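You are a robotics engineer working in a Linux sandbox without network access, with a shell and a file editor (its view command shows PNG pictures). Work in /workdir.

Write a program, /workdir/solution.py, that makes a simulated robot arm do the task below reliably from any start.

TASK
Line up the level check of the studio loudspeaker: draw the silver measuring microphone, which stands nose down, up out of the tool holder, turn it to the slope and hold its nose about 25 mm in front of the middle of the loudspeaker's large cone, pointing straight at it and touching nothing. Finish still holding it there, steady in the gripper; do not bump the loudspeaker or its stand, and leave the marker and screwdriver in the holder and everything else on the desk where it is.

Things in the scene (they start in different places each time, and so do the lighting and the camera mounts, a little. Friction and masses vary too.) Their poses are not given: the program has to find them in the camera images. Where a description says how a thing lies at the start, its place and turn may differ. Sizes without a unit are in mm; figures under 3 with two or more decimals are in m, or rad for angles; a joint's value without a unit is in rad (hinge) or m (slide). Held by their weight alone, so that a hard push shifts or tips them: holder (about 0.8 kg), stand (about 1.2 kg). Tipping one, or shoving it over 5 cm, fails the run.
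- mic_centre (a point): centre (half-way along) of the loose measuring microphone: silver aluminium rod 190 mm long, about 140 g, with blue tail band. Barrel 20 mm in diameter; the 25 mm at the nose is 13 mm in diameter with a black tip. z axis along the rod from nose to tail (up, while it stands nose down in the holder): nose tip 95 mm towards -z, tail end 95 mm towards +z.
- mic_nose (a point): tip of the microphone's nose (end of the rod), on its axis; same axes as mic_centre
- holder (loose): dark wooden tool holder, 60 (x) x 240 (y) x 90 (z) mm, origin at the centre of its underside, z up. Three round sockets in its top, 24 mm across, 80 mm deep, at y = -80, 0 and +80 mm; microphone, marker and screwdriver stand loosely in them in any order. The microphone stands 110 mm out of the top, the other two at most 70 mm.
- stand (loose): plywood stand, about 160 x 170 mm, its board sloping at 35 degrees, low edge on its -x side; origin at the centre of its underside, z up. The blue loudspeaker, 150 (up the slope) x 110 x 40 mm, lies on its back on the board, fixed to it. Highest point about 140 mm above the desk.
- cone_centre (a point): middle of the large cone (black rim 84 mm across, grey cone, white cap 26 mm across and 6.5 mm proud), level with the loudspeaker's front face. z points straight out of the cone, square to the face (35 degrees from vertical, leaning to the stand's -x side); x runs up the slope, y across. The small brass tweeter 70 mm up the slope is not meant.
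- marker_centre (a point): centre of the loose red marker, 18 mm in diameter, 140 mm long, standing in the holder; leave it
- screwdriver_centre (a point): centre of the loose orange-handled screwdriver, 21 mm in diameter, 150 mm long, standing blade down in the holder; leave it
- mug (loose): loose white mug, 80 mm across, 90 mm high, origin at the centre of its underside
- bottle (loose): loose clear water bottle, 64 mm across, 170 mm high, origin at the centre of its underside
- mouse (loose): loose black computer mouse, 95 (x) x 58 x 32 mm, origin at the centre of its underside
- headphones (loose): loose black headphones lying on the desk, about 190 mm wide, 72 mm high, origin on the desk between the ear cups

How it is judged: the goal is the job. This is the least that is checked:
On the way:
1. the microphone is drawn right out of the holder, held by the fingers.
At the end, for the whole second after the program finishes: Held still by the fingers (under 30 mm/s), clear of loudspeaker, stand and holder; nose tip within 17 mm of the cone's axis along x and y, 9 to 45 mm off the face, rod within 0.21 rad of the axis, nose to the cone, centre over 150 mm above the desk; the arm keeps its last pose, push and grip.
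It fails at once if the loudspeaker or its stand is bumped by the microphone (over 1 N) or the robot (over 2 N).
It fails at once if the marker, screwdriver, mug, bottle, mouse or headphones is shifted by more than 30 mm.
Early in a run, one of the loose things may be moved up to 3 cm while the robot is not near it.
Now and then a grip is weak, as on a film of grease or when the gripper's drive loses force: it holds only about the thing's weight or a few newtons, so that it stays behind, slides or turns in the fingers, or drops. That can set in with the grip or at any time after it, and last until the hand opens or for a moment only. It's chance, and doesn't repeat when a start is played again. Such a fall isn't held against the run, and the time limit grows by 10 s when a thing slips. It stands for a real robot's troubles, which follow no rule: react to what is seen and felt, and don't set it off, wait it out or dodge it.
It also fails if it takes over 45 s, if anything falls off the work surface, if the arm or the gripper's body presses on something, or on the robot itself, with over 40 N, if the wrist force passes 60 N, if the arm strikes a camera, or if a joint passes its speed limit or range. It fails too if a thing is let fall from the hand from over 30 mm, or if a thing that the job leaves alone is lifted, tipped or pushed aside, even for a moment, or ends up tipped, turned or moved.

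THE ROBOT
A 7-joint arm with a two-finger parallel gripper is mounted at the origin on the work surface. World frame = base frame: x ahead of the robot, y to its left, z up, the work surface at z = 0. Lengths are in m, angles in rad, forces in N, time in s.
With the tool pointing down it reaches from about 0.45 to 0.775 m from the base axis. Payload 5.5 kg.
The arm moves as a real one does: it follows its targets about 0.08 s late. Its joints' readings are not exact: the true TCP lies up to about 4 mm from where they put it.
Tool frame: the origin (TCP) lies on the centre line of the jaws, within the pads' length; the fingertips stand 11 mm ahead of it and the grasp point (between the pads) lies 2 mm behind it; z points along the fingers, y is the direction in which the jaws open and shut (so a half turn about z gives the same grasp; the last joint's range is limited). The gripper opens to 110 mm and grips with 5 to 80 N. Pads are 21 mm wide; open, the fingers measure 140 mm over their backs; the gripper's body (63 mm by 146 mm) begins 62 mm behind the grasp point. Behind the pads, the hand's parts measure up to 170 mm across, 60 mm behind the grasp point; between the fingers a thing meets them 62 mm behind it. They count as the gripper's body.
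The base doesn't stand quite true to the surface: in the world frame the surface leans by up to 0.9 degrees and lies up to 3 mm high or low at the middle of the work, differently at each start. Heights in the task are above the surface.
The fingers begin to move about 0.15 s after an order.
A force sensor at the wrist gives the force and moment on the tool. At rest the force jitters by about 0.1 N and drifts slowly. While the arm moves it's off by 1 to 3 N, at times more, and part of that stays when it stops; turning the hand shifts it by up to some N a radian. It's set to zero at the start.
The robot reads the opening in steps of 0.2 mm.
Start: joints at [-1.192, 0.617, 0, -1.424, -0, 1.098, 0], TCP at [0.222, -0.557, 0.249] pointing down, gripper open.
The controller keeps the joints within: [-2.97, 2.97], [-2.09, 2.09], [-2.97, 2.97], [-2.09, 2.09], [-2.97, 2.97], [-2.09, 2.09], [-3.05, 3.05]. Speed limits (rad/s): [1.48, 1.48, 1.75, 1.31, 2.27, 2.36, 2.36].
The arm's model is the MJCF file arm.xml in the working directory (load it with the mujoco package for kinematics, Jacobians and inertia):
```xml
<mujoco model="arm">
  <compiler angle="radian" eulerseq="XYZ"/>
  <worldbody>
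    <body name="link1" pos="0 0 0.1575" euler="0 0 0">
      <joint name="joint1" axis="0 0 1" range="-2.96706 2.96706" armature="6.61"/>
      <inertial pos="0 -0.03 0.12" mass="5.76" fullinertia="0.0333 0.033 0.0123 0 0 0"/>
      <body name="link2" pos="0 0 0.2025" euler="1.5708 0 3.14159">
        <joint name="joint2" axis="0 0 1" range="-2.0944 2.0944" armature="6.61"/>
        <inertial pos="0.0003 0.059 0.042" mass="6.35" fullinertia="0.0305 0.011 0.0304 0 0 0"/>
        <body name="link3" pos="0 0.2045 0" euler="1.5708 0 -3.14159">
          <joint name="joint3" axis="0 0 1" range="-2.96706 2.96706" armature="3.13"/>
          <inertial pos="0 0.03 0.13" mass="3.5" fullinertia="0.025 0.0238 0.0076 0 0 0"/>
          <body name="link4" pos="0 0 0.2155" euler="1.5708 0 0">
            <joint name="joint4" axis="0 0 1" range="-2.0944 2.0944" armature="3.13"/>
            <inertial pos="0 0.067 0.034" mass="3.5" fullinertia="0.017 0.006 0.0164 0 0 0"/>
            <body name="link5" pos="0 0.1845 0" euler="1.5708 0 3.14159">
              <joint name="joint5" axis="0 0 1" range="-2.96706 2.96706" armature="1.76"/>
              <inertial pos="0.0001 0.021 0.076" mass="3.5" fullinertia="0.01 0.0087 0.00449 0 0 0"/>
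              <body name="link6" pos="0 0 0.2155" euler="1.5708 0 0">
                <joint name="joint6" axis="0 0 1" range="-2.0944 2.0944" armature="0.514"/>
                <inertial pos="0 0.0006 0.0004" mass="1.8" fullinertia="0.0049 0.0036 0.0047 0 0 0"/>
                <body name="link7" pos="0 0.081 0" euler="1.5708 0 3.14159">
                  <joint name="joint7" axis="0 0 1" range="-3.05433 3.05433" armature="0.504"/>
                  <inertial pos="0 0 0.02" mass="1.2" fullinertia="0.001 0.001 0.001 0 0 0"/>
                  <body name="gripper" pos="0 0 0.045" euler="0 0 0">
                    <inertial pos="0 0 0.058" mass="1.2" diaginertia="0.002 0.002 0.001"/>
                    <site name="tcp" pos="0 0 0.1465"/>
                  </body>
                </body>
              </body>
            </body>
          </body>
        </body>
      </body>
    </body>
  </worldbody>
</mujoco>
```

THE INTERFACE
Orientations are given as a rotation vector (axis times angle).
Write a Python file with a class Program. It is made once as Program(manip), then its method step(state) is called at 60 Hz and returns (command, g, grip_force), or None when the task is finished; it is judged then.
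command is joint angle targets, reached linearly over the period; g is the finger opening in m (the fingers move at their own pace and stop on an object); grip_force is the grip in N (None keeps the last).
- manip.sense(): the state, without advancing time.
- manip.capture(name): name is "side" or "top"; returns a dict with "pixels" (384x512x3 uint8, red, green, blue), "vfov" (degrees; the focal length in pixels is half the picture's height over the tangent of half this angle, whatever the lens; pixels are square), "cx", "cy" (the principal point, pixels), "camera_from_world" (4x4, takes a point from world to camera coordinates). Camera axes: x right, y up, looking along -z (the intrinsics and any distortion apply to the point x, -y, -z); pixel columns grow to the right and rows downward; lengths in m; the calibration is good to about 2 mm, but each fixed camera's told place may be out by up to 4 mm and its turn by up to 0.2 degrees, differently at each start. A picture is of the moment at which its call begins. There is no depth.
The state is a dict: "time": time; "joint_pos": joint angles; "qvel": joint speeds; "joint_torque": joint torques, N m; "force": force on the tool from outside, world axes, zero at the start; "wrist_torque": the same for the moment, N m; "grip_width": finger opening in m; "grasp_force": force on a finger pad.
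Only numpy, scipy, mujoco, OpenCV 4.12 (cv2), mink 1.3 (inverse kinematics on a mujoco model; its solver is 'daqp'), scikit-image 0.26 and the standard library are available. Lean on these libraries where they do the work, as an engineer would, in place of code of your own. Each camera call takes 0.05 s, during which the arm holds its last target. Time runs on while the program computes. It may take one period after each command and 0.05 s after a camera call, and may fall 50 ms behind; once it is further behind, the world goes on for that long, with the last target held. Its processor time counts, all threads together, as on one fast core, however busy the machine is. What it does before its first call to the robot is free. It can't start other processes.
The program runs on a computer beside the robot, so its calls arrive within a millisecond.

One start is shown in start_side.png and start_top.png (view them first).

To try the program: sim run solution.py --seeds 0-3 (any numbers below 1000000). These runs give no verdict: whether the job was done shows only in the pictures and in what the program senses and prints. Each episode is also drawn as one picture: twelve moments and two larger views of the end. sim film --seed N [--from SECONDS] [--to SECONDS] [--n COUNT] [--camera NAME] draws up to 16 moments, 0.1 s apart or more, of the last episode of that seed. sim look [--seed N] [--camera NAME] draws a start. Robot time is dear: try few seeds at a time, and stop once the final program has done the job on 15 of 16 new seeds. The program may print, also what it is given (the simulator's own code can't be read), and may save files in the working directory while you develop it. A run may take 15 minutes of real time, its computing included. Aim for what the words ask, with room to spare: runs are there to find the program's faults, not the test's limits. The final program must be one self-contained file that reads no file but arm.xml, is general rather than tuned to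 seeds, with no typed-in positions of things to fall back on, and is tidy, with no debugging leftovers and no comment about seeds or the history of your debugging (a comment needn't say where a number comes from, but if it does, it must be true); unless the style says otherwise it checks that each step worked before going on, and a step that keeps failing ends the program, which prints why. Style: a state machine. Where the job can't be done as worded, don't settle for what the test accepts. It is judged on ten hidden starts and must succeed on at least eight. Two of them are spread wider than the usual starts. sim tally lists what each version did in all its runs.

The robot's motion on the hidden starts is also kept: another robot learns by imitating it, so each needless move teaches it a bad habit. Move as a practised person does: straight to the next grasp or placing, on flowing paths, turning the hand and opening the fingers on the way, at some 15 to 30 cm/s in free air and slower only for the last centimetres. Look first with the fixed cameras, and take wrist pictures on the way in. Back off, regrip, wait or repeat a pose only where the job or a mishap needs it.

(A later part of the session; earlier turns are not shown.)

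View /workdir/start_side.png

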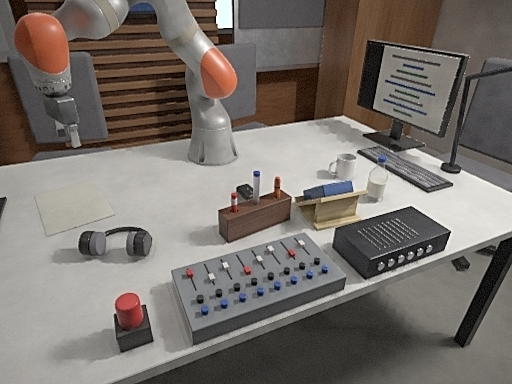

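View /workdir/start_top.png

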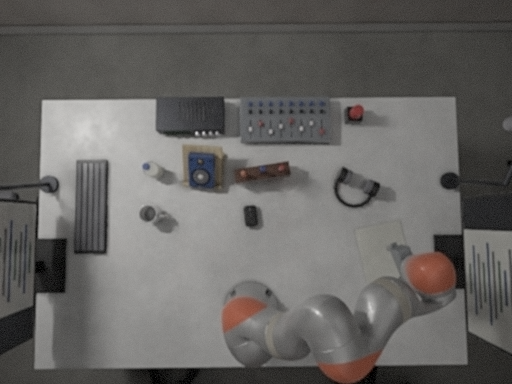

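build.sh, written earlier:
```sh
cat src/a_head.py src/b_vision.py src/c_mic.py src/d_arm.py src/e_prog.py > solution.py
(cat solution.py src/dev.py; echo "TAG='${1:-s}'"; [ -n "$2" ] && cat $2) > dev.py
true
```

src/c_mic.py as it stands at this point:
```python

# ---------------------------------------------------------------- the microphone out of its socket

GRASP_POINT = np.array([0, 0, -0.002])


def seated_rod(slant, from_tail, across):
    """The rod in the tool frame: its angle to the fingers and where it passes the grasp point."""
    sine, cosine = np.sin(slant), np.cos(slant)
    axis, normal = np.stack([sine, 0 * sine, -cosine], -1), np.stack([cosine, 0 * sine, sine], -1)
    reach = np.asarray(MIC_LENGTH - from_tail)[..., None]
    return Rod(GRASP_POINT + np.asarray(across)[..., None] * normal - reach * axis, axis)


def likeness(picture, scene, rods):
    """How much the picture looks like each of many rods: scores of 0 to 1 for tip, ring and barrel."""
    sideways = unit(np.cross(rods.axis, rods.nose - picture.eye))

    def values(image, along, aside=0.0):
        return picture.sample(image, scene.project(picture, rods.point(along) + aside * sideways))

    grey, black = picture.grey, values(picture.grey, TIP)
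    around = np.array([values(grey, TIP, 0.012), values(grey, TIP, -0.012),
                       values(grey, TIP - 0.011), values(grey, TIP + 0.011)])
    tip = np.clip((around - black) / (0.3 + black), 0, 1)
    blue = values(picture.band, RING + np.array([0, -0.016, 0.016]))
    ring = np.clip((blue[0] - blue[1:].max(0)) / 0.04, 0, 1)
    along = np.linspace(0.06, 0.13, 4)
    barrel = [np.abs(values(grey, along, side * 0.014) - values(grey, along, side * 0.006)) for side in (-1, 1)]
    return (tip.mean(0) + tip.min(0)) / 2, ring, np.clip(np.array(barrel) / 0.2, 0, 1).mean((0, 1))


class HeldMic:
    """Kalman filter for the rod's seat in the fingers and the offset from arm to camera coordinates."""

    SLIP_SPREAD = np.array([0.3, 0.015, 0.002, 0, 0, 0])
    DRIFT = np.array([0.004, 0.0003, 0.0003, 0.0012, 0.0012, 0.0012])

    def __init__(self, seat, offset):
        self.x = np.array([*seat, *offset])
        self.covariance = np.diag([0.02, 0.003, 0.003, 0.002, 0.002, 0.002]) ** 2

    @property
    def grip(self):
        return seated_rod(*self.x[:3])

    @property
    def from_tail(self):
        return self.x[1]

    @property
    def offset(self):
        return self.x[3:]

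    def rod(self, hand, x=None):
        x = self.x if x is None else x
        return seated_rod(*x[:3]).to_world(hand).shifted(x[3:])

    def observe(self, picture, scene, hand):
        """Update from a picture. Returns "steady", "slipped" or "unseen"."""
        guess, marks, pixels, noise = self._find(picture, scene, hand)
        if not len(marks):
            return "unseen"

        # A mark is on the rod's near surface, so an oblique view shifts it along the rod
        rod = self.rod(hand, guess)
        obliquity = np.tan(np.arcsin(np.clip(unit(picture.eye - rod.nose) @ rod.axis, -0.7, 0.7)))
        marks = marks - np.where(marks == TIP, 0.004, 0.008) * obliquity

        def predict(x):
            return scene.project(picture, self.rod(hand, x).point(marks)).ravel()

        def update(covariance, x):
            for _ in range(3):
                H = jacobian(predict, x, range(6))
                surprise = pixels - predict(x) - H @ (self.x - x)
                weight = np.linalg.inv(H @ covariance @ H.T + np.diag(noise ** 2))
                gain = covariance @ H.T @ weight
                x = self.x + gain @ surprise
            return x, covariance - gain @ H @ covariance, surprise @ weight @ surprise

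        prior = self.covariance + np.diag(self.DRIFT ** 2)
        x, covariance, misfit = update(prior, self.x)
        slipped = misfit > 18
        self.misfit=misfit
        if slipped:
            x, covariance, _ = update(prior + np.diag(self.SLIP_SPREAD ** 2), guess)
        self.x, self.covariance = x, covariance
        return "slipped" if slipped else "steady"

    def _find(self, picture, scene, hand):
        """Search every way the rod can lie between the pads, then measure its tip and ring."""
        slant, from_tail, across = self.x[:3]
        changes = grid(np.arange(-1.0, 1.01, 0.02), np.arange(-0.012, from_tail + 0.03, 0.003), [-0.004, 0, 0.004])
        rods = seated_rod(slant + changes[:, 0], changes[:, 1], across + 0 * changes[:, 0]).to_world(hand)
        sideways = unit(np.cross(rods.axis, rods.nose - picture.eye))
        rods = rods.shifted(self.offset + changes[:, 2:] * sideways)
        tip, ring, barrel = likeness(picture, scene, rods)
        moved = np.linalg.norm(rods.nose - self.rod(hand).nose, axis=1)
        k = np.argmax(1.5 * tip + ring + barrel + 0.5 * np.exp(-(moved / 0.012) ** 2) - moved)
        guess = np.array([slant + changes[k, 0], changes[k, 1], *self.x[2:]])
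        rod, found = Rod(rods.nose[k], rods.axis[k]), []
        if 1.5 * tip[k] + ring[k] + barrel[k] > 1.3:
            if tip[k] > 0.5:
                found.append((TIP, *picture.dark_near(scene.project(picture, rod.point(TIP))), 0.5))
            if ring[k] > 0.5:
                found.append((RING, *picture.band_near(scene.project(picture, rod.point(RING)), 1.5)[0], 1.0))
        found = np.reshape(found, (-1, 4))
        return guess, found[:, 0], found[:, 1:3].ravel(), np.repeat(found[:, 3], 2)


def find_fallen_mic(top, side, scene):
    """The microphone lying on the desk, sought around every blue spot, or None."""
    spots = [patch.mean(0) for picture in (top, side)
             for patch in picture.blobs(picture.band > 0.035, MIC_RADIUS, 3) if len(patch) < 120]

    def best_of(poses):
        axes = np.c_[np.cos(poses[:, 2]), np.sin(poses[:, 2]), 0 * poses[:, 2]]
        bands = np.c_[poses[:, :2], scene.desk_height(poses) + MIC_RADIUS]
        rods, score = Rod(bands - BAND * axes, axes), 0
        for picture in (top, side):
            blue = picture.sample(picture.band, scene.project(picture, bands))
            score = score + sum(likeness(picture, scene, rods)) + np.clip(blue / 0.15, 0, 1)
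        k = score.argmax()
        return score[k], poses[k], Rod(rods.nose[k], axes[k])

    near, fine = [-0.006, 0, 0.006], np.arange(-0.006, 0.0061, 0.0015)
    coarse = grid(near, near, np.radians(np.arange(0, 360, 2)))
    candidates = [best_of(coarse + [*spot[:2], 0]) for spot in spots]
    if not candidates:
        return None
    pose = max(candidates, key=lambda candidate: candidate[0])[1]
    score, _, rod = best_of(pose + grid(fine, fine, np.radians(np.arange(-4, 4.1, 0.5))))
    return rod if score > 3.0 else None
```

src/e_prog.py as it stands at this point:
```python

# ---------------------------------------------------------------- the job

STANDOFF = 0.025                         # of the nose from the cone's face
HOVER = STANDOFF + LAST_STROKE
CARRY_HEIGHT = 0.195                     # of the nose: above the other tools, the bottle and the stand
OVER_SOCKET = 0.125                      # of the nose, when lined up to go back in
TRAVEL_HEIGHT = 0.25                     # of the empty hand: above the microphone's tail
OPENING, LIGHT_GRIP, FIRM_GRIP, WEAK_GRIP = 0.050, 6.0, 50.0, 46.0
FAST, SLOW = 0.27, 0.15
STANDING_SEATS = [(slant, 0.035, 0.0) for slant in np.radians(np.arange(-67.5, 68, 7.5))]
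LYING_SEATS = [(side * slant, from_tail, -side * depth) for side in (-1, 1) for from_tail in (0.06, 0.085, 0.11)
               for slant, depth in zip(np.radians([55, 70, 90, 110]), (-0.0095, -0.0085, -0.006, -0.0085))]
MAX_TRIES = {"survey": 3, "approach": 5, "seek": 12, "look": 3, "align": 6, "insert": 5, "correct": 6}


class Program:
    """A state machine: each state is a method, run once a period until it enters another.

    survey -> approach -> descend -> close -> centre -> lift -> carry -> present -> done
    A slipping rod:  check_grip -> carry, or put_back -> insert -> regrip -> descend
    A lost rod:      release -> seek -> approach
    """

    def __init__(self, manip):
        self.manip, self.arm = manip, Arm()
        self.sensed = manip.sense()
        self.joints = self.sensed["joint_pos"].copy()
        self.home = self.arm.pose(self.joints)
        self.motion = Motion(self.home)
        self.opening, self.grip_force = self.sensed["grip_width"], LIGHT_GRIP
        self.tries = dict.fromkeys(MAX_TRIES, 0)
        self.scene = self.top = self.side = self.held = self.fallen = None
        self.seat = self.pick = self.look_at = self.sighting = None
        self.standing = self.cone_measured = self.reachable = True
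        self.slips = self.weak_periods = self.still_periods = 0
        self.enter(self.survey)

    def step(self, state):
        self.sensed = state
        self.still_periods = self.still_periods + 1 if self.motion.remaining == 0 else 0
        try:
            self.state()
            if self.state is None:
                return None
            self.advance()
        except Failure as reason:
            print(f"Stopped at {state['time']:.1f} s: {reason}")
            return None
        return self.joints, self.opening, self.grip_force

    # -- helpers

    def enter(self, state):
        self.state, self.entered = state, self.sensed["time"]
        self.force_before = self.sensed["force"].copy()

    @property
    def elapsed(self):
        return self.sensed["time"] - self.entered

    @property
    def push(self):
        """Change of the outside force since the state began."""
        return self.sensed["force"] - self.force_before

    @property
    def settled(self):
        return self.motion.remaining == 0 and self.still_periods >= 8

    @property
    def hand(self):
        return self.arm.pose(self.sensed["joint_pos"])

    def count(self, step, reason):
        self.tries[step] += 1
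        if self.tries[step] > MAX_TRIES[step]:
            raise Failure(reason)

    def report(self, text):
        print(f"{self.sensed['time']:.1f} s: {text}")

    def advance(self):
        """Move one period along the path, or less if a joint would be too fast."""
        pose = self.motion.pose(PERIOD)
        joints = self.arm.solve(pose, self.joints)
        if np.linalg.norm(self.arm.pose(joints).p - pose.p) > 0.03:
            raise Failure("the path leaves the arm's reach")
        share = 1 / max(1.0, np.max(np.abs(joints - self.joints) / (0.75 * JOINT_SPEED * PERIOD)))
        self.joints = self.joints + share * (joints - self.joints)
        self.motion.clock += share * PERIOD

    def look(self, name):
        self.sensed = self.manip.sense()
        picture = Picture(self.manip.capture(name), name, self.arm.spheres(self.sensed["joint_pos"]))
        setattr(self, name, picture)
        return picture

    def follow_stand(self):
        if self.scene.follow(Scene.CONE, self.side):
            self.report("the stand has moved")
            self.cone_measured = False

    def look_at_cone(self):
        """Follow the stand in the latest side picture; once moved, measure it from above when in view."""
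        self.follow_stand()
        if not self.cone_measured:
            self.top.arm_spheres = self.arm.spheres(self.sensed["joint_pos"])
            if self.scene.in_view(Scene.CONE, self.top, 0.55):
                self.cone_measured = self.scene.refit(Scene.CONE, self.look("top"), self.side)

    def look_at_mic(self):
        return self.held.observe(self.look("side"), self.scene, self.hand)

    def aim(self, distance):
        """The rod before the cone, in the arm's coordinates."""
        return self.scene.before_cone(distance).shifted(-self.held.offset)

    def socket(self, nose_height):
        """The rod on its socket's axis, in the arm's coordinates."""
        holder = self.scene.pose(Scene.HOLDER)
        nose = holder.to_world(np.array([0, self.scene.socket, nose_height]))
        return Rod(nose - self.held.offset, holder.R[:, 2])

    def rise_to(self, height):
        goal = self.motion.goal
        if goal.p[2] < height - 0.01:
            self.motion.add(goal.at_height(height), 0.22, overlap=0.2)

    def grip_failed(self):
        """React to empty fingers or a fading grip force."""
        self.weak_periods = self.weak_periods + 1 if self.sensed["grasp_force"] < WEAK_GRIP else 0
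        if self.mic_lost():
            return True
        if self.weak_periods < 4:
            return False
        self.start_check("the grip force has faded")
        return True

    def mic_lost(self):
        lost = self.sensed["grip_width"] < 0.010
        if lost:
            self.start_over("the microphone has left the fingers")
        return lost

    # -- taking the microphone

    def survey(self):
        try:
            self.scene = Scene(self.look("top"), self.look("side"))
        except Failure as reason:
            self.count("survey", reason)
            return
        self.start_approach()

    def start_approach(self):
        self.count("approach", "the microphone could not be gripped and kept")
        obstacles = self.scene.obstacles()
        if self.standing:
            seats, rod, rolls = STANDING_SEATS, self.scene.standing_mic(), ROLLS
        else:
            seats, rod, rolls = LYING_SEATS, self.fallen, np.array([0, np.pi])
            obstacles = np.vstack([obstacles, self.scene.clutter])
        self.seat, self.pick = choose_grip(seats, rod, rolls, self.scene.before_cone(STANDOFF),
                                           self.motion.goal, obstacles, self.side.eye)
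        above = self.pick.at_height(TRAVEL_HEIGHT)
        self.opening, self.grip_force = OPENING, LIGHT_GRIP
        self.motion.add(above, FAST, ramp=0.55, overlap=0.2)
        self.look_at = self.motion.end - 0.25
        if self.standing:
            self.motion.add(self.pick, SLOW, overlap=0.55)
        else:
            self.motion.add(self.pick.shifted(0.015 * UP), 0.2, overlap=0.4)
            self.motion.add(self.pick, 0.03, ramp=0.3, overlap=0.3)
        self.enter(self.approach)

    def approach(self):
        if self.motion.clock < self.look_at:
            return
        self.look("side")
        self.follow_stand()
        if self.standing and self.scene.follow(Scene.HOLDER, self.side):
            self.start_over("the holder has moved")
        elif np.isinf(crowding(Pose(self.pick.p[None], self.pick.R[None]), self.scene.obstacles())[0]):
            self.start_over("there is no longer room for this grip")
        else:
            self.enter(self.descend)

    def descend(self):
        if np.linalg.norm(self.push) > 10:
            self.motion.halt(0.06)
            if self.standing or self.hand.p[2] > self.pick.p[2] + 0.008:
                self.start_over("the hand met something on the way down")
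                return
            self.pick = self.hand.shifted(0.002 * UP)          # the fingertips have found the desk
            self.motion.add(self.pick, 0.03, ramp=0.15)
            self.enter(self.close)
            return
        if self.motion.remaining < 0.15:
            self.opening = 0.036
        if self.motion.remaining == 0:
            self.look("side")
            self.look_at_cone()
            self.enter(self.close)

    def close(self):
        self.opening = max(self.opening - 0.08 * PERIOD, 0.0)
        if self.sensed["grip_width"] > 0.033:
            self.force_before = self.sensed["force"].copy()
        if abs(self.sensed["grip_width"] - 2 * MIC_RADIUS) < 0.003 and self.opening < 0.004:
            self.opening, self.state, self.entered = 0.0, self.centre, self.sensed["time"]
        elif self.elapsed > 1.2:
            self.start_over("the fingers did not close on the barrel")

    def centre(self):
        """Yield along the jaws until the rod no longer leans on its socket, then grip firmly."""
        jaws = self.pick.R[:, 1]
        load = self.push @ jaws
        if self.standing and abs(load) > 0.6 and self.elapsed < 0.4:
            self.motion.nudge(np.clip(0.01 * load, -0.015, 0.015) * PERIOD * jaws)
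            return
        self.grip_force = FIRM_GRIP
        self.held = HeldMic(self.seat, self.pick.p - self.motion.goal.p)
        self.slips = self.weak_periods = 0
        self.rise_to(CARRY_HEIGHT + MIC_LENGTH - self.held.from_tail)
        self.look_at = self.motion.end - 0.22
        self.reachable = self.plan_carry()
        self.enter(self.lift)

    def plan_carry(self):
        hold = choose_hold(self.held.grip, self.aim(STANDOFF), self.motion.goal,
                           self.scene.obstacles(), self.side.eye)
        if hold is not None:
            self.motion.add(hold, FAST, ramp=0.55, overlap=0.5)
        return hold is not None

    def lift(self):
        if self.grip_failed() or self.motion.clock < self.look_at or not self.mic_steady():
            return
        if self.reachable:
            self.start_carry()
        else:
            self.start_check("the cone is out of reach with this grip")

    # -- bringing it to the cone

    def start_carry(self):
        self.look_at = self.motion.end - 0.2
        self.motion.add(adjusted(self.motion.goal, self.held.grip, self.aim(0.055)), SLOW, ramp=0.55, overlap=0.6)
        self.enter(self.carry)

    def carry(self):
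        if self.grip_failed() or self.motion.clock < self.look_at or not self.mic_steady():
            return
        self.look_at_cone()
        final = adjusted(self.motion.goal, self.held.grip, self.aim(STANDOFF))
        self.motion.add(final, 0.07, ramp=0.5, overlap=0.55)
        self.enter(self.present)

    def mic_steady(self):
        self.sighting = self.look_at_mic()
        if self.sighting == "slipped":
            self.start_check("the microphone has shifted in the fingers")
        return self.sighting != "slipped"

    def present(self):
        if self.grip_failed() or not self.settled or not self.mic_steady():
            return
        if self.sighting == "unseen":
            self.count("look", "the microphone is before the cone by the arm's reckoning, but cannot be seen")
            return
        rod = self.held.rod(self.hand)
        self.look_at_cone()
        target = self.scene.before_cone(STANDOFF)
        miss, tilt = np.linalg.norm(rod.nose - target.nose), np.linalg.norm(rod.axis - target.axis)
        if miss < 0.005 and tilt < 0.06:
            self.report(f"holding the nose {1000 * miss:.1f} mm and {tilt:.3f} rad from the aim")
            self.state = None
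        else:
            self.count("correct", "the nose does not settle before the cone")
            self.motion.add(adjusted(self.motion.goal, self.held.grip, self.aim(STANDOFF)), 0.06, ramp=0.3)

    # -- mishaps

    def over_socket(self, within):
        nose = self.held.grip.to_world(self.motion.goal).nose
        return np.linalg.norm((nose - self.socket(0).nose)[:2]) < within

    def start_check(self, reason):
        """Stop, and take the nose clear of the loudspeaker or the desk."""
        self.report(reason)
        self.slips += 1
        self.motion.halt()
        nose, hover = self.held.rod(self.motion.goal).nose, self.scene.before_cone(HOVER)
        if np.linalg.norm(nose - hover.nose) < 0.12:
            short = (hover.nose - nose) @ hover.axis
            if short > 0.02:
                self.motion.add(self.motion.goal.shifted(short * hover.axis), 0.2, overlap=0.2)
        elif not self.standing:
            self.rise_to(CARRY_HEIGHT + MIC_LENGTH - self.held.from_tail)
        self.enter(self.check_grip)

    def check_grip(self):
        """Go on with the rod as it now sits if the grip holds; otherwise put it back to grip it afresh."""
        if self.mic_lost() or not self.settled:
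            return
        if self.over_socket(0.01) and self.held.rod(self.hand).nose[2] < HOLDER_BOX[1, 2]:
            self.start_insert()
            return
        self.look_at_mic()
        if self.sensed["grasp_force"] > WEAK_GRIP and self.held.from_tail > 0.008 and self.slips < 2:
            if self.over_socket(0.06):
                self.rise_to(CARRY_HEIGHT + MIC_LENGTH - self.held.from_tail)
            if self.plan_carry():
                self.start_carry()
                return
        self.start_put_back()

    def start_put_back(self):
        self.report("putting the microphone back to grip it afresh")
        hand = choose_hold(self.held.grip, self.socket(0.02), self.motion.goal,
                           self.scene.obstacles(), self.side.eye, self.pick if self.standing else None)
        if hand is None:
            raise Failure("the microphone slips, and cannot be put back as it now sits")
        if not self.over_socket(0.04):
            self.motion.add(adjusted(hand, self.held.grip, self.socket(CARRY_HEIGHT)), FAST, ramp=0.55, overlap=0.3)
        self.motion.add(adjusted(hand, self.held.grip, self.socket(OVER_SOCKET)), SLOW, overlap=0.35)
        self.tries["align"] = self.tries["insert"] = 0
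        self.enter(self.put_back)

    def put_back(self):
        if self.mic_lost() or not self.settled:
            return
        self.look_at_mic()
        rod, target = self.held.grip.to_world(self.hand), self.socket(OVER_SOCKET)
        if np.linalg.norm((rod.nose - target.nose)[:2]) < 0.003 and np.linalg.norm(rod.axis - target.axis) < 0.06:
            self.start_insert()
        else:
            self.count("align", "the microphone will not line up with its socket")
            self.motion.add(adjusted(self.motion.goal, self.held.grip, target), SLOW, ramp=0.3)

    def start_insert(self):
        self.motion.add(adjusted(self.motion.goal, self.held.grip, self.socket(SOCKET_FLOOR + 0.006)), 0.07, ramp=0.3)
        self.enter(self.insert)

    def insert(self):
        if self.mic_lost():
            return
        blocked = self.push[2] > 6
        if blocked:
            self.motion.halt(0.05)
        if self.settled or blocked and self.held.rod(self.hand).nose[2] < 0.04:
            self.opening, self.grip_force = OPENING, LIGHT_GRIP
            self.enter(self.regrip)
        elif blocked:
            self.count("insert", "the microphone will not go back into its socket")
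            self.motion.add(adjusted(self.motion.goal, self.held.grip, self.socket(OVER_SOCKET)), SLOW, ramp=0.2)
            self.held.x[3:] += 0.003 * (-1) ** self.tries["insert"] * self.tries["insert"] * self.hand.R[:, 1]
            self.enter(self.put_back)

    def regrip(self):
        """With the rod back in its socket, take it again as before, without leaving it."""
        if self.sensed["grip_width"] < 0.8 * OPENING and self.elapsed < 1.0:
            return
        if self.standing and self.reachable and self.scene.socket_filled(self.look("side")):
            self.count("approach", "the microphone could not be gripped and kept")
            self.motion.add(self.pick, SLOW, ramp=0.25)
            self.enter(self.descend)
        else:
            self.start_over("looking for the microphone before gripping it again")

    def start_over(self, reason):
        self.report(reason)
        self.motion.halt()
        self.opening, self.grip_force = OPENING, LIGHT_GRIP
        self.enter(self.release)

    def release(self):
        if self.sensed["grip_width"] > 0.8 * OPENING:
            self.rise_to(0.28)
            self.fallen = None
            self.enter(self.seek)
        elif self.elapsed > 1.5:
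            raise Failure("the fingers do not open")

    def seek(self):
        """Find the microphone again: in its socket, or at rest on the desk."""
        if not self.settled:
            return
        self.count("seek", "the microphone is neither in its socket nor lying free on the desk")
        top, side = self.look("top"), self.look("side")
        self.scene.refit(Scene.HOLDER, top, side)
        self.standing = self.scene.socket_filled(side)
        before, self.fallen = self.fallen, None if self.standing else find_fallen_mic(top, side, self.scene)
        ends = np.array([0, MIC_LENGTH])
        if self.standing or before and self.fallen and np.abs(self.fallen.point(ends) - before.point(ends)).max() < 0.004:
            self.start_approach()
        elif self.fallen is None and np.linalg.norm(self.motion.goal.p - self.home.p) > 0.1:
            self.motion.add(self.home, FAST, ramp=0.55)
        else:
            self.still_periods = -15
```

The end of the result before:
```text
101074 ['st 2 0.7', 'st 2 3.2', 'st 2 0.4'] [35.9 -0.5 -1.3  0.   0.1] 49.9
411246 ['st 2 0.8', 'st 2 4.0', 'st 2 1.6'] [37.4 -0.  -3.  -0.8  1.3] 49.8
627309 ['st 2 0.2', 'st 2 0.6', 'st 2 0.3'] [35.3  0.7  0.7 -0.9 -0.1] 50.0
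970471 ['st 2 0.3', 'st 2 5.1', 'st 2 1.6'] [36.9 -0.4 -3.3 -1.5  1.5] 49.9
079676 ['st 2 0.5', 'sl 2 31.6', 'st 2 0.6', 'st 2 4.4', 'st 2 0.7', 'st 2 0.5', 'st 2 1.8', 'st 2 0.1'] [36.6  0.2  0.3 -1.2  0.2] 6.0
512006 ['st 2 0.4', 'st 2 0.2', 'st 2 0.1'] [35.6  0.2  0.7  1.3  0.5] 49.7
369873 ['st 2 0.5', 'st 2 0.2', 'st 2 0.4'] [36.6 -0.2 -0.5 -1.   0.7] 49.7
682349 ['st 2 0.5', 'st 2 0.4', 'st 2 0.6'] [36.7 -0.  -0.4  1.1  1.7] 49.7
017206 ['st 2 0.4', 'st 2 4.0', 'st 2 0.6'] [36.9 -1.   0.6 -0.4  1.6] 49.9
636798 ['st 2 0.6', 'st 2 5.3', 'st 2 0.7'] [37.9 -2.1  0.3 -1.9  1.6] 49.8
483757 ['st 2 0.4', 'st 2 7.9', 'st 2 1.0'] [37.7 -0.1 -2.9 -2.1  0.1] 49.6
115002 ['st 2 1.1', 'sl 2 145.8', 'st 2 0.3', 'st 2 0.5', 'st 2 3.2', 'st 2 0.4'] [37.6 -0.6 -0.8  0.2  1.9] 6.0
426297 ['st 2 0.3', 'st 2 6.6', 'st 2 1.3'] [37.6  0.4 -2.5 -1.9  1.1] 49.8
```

```bash
cd /workdir; python - <<'E'
s=open('src/c_mic.py').read()
s=s.replace("        slipped = misfit > 18\n        self.misfit=misfit\n","        slipped = misfit > (6 if suspect else 16)\n")
s=s.replace("def observe(self, picture, scene, hand):","def observe(self, picture, scene, hand, suspect):")
s=s.replace('''"""Update from a picture. Returns''','''"""Update from a picture; `suspect` if a slip is likely. Returns''')
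open('src/c_mic.py','w').write(s)
s=open('src/e_prog.py').read()
s=s.replace('''    def look_at_mic(self):
        return self.held.observe(self.look("side"), self.scene, self.hand)''','''    def look_at_mic(self, suspect=False):
        return self.held.observe(self.look("side"), self.scene, self.hand, suspect)''')
s=s.replace('''        self.look_at_mic()
        if self.sensed["grasp''','''        self.look_at_mic(suspect=True)
        if self.sensed["grasp''')
open('src/e_prog.py','w').write(s)
E
cat > src/h_drop.py <<'E'
def hook(s,st,out):
    if not hasattr(s,'t0') and s.state.__name__=='carry' and s.motion.clock>s.look_at-0.65: s.t0=st['time']
    if hasattr(s,'t0') and st['time']<s.t0+.25: return out[0],.026,out[2]
    return out
Program.hook=hook
E
sh build.sh d src/h_drop.py; sim run dev.py --seeds 20-23 2>&1
```

```text
seed 20: ran (16.47 s)
  peaks (forces smoothed over 0.04 s; joint_speed as a share of its limit): {'wrist_N': 4.34, 'joint_speed': 0.47}
  printed:
    2.0 s: the stand has moved
    6.2 s: the grip force has faded
    6.5 s: the microphone has left the fingers
    Stopped at 15.2 s: the microphone is neither in its socket nor lying free on the desk
    survey@0.00 approach@0.05 descend@2.03 close@2.87 lift@3.35 carry@4.43 check_grip@6.20 release@6.47 seek@6.77
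    data/d_1799224779394775440.pkl cpu max 91 med 0.0 seat [0.916 0.035 0.   ] held [ 0.92 35.66  0.63 -0.07  0.38  0.39] measured True
seed 21: ran (13.8 s, 0.15 s of it while the program computed)
  peaks (forces smoothed over 0.04 s; joint_speed as a share of its limit): {'wrist_N': 4.49, 'joint_speed': 0.4}
  printed:
    3.4 s: the stand has moved
    7.0 s: the grip force has faded
    7.2 s: the microphone has left the fingers
    Stopped at 12.3 s: no grip has room at the microphone and also reaches the cone
    survey@0.00 approach@0.05 descend@3.40 close@4.20 lift@4.68 carry@5.78 check_grip@6.95 release@7.22 seek@7.52
    data/d_1799224776019496055.pkl cpu max 118 med 0.0 seat [1.178 0.035 0.   ] held [ 1.18 35.68  0.08 -0.18  0.05  0.41] measured False
seed 22: ran (23.47 s)
  peaks (forces smoothed over 0.04 s; joint_speed as a share of its limit): {'wrist_N': 4.32, 'joint_speed': 0.51}
  printed:
    6.6 s: the grip force has faded
    6.8 s: the microphone has left the fingers
    8.9 s: the stand has moved
    10.3 s: the grip force has faded
    10.4 s: the microphone has left the fingers
    13.8 s: the grip force has faded
    13.8 s: the microphone has left the fingers
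    17.2 s: the grip force has faded
    17.2 s: the microphone has left the fingers
    20.6 s: the grip force has faded
    20.7 s: the microphone has left the fingers
    Stopped at 22.1 s: the microphone could not be gripped and kept
    survey@0.00 approach@0.05 descend@2.57 close@3.33 lift@3.82 carry@4.90 check_grip@6.57 release@6.83 seek@7.13 approach@7.20 descend@8.95 close@9.78 lift@10.27 check_grip@10.33 release@10.37 seek@10.67 approach@11.82 descend@12.45 close@13.22 lift@13.70 check_grip@13.77 release@13.80 seek@14.10 approach@15.25 descend@15.88 close@16.65 lift@17.13 check_grip@17.20 release@17.23 seek@17.53 approach@18.68 descend@19.32 close@20.08 lift@20.57 check_grip@20.63 release@20.67 seek@20.97
    data/d_1799224784716387696.pkl cpu max 88 med 0.0 seat [0.654 0.035 0.   ] held [ 0.65 35.    0.    0.    0.    0.  ] measured True
seed 23: ran (23.3 s)
  peaks (forces smoothed over 0.04 s; joint_speed as a share of its limit): {'wrist_N': 11.21, 'joint_speed': 0.42}
  printed:
    3.6 s: the stand has moved
    7.4 s: the grip force has faded
    7.7 s: the microphone has left the fingers
    21.9 s: holding the nose 1.3 mm and 0.002 rad from the aim
    survey@0.00 approach@0.05 descend@3.60 close@4.43 lift@4.92 carry@6.02 check_grip@7.43 release@7.70 seek@8.00 approach@12.98 descend@15.07 close@17.02 lift@17.45 carry@18.85 present@20.90
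    data/d_1799224785426567304.pkl cpu max 88 med 0.0 seat [1.92  0.11  0.008] held [  1.94 107.15   4.05  -0.82  -4.97   0.38] measured True
seed 20 drawn, picture: /workdir/pics/film_34_20.png
seed 21 drawn, picture: /workdir/pics/film_34_21.png
seed 22 drawn, picture: /workdir/pics/film_34_22.png
seed 23 drawn, picture: /workdir/pics/film_34_23.png
4 run
```

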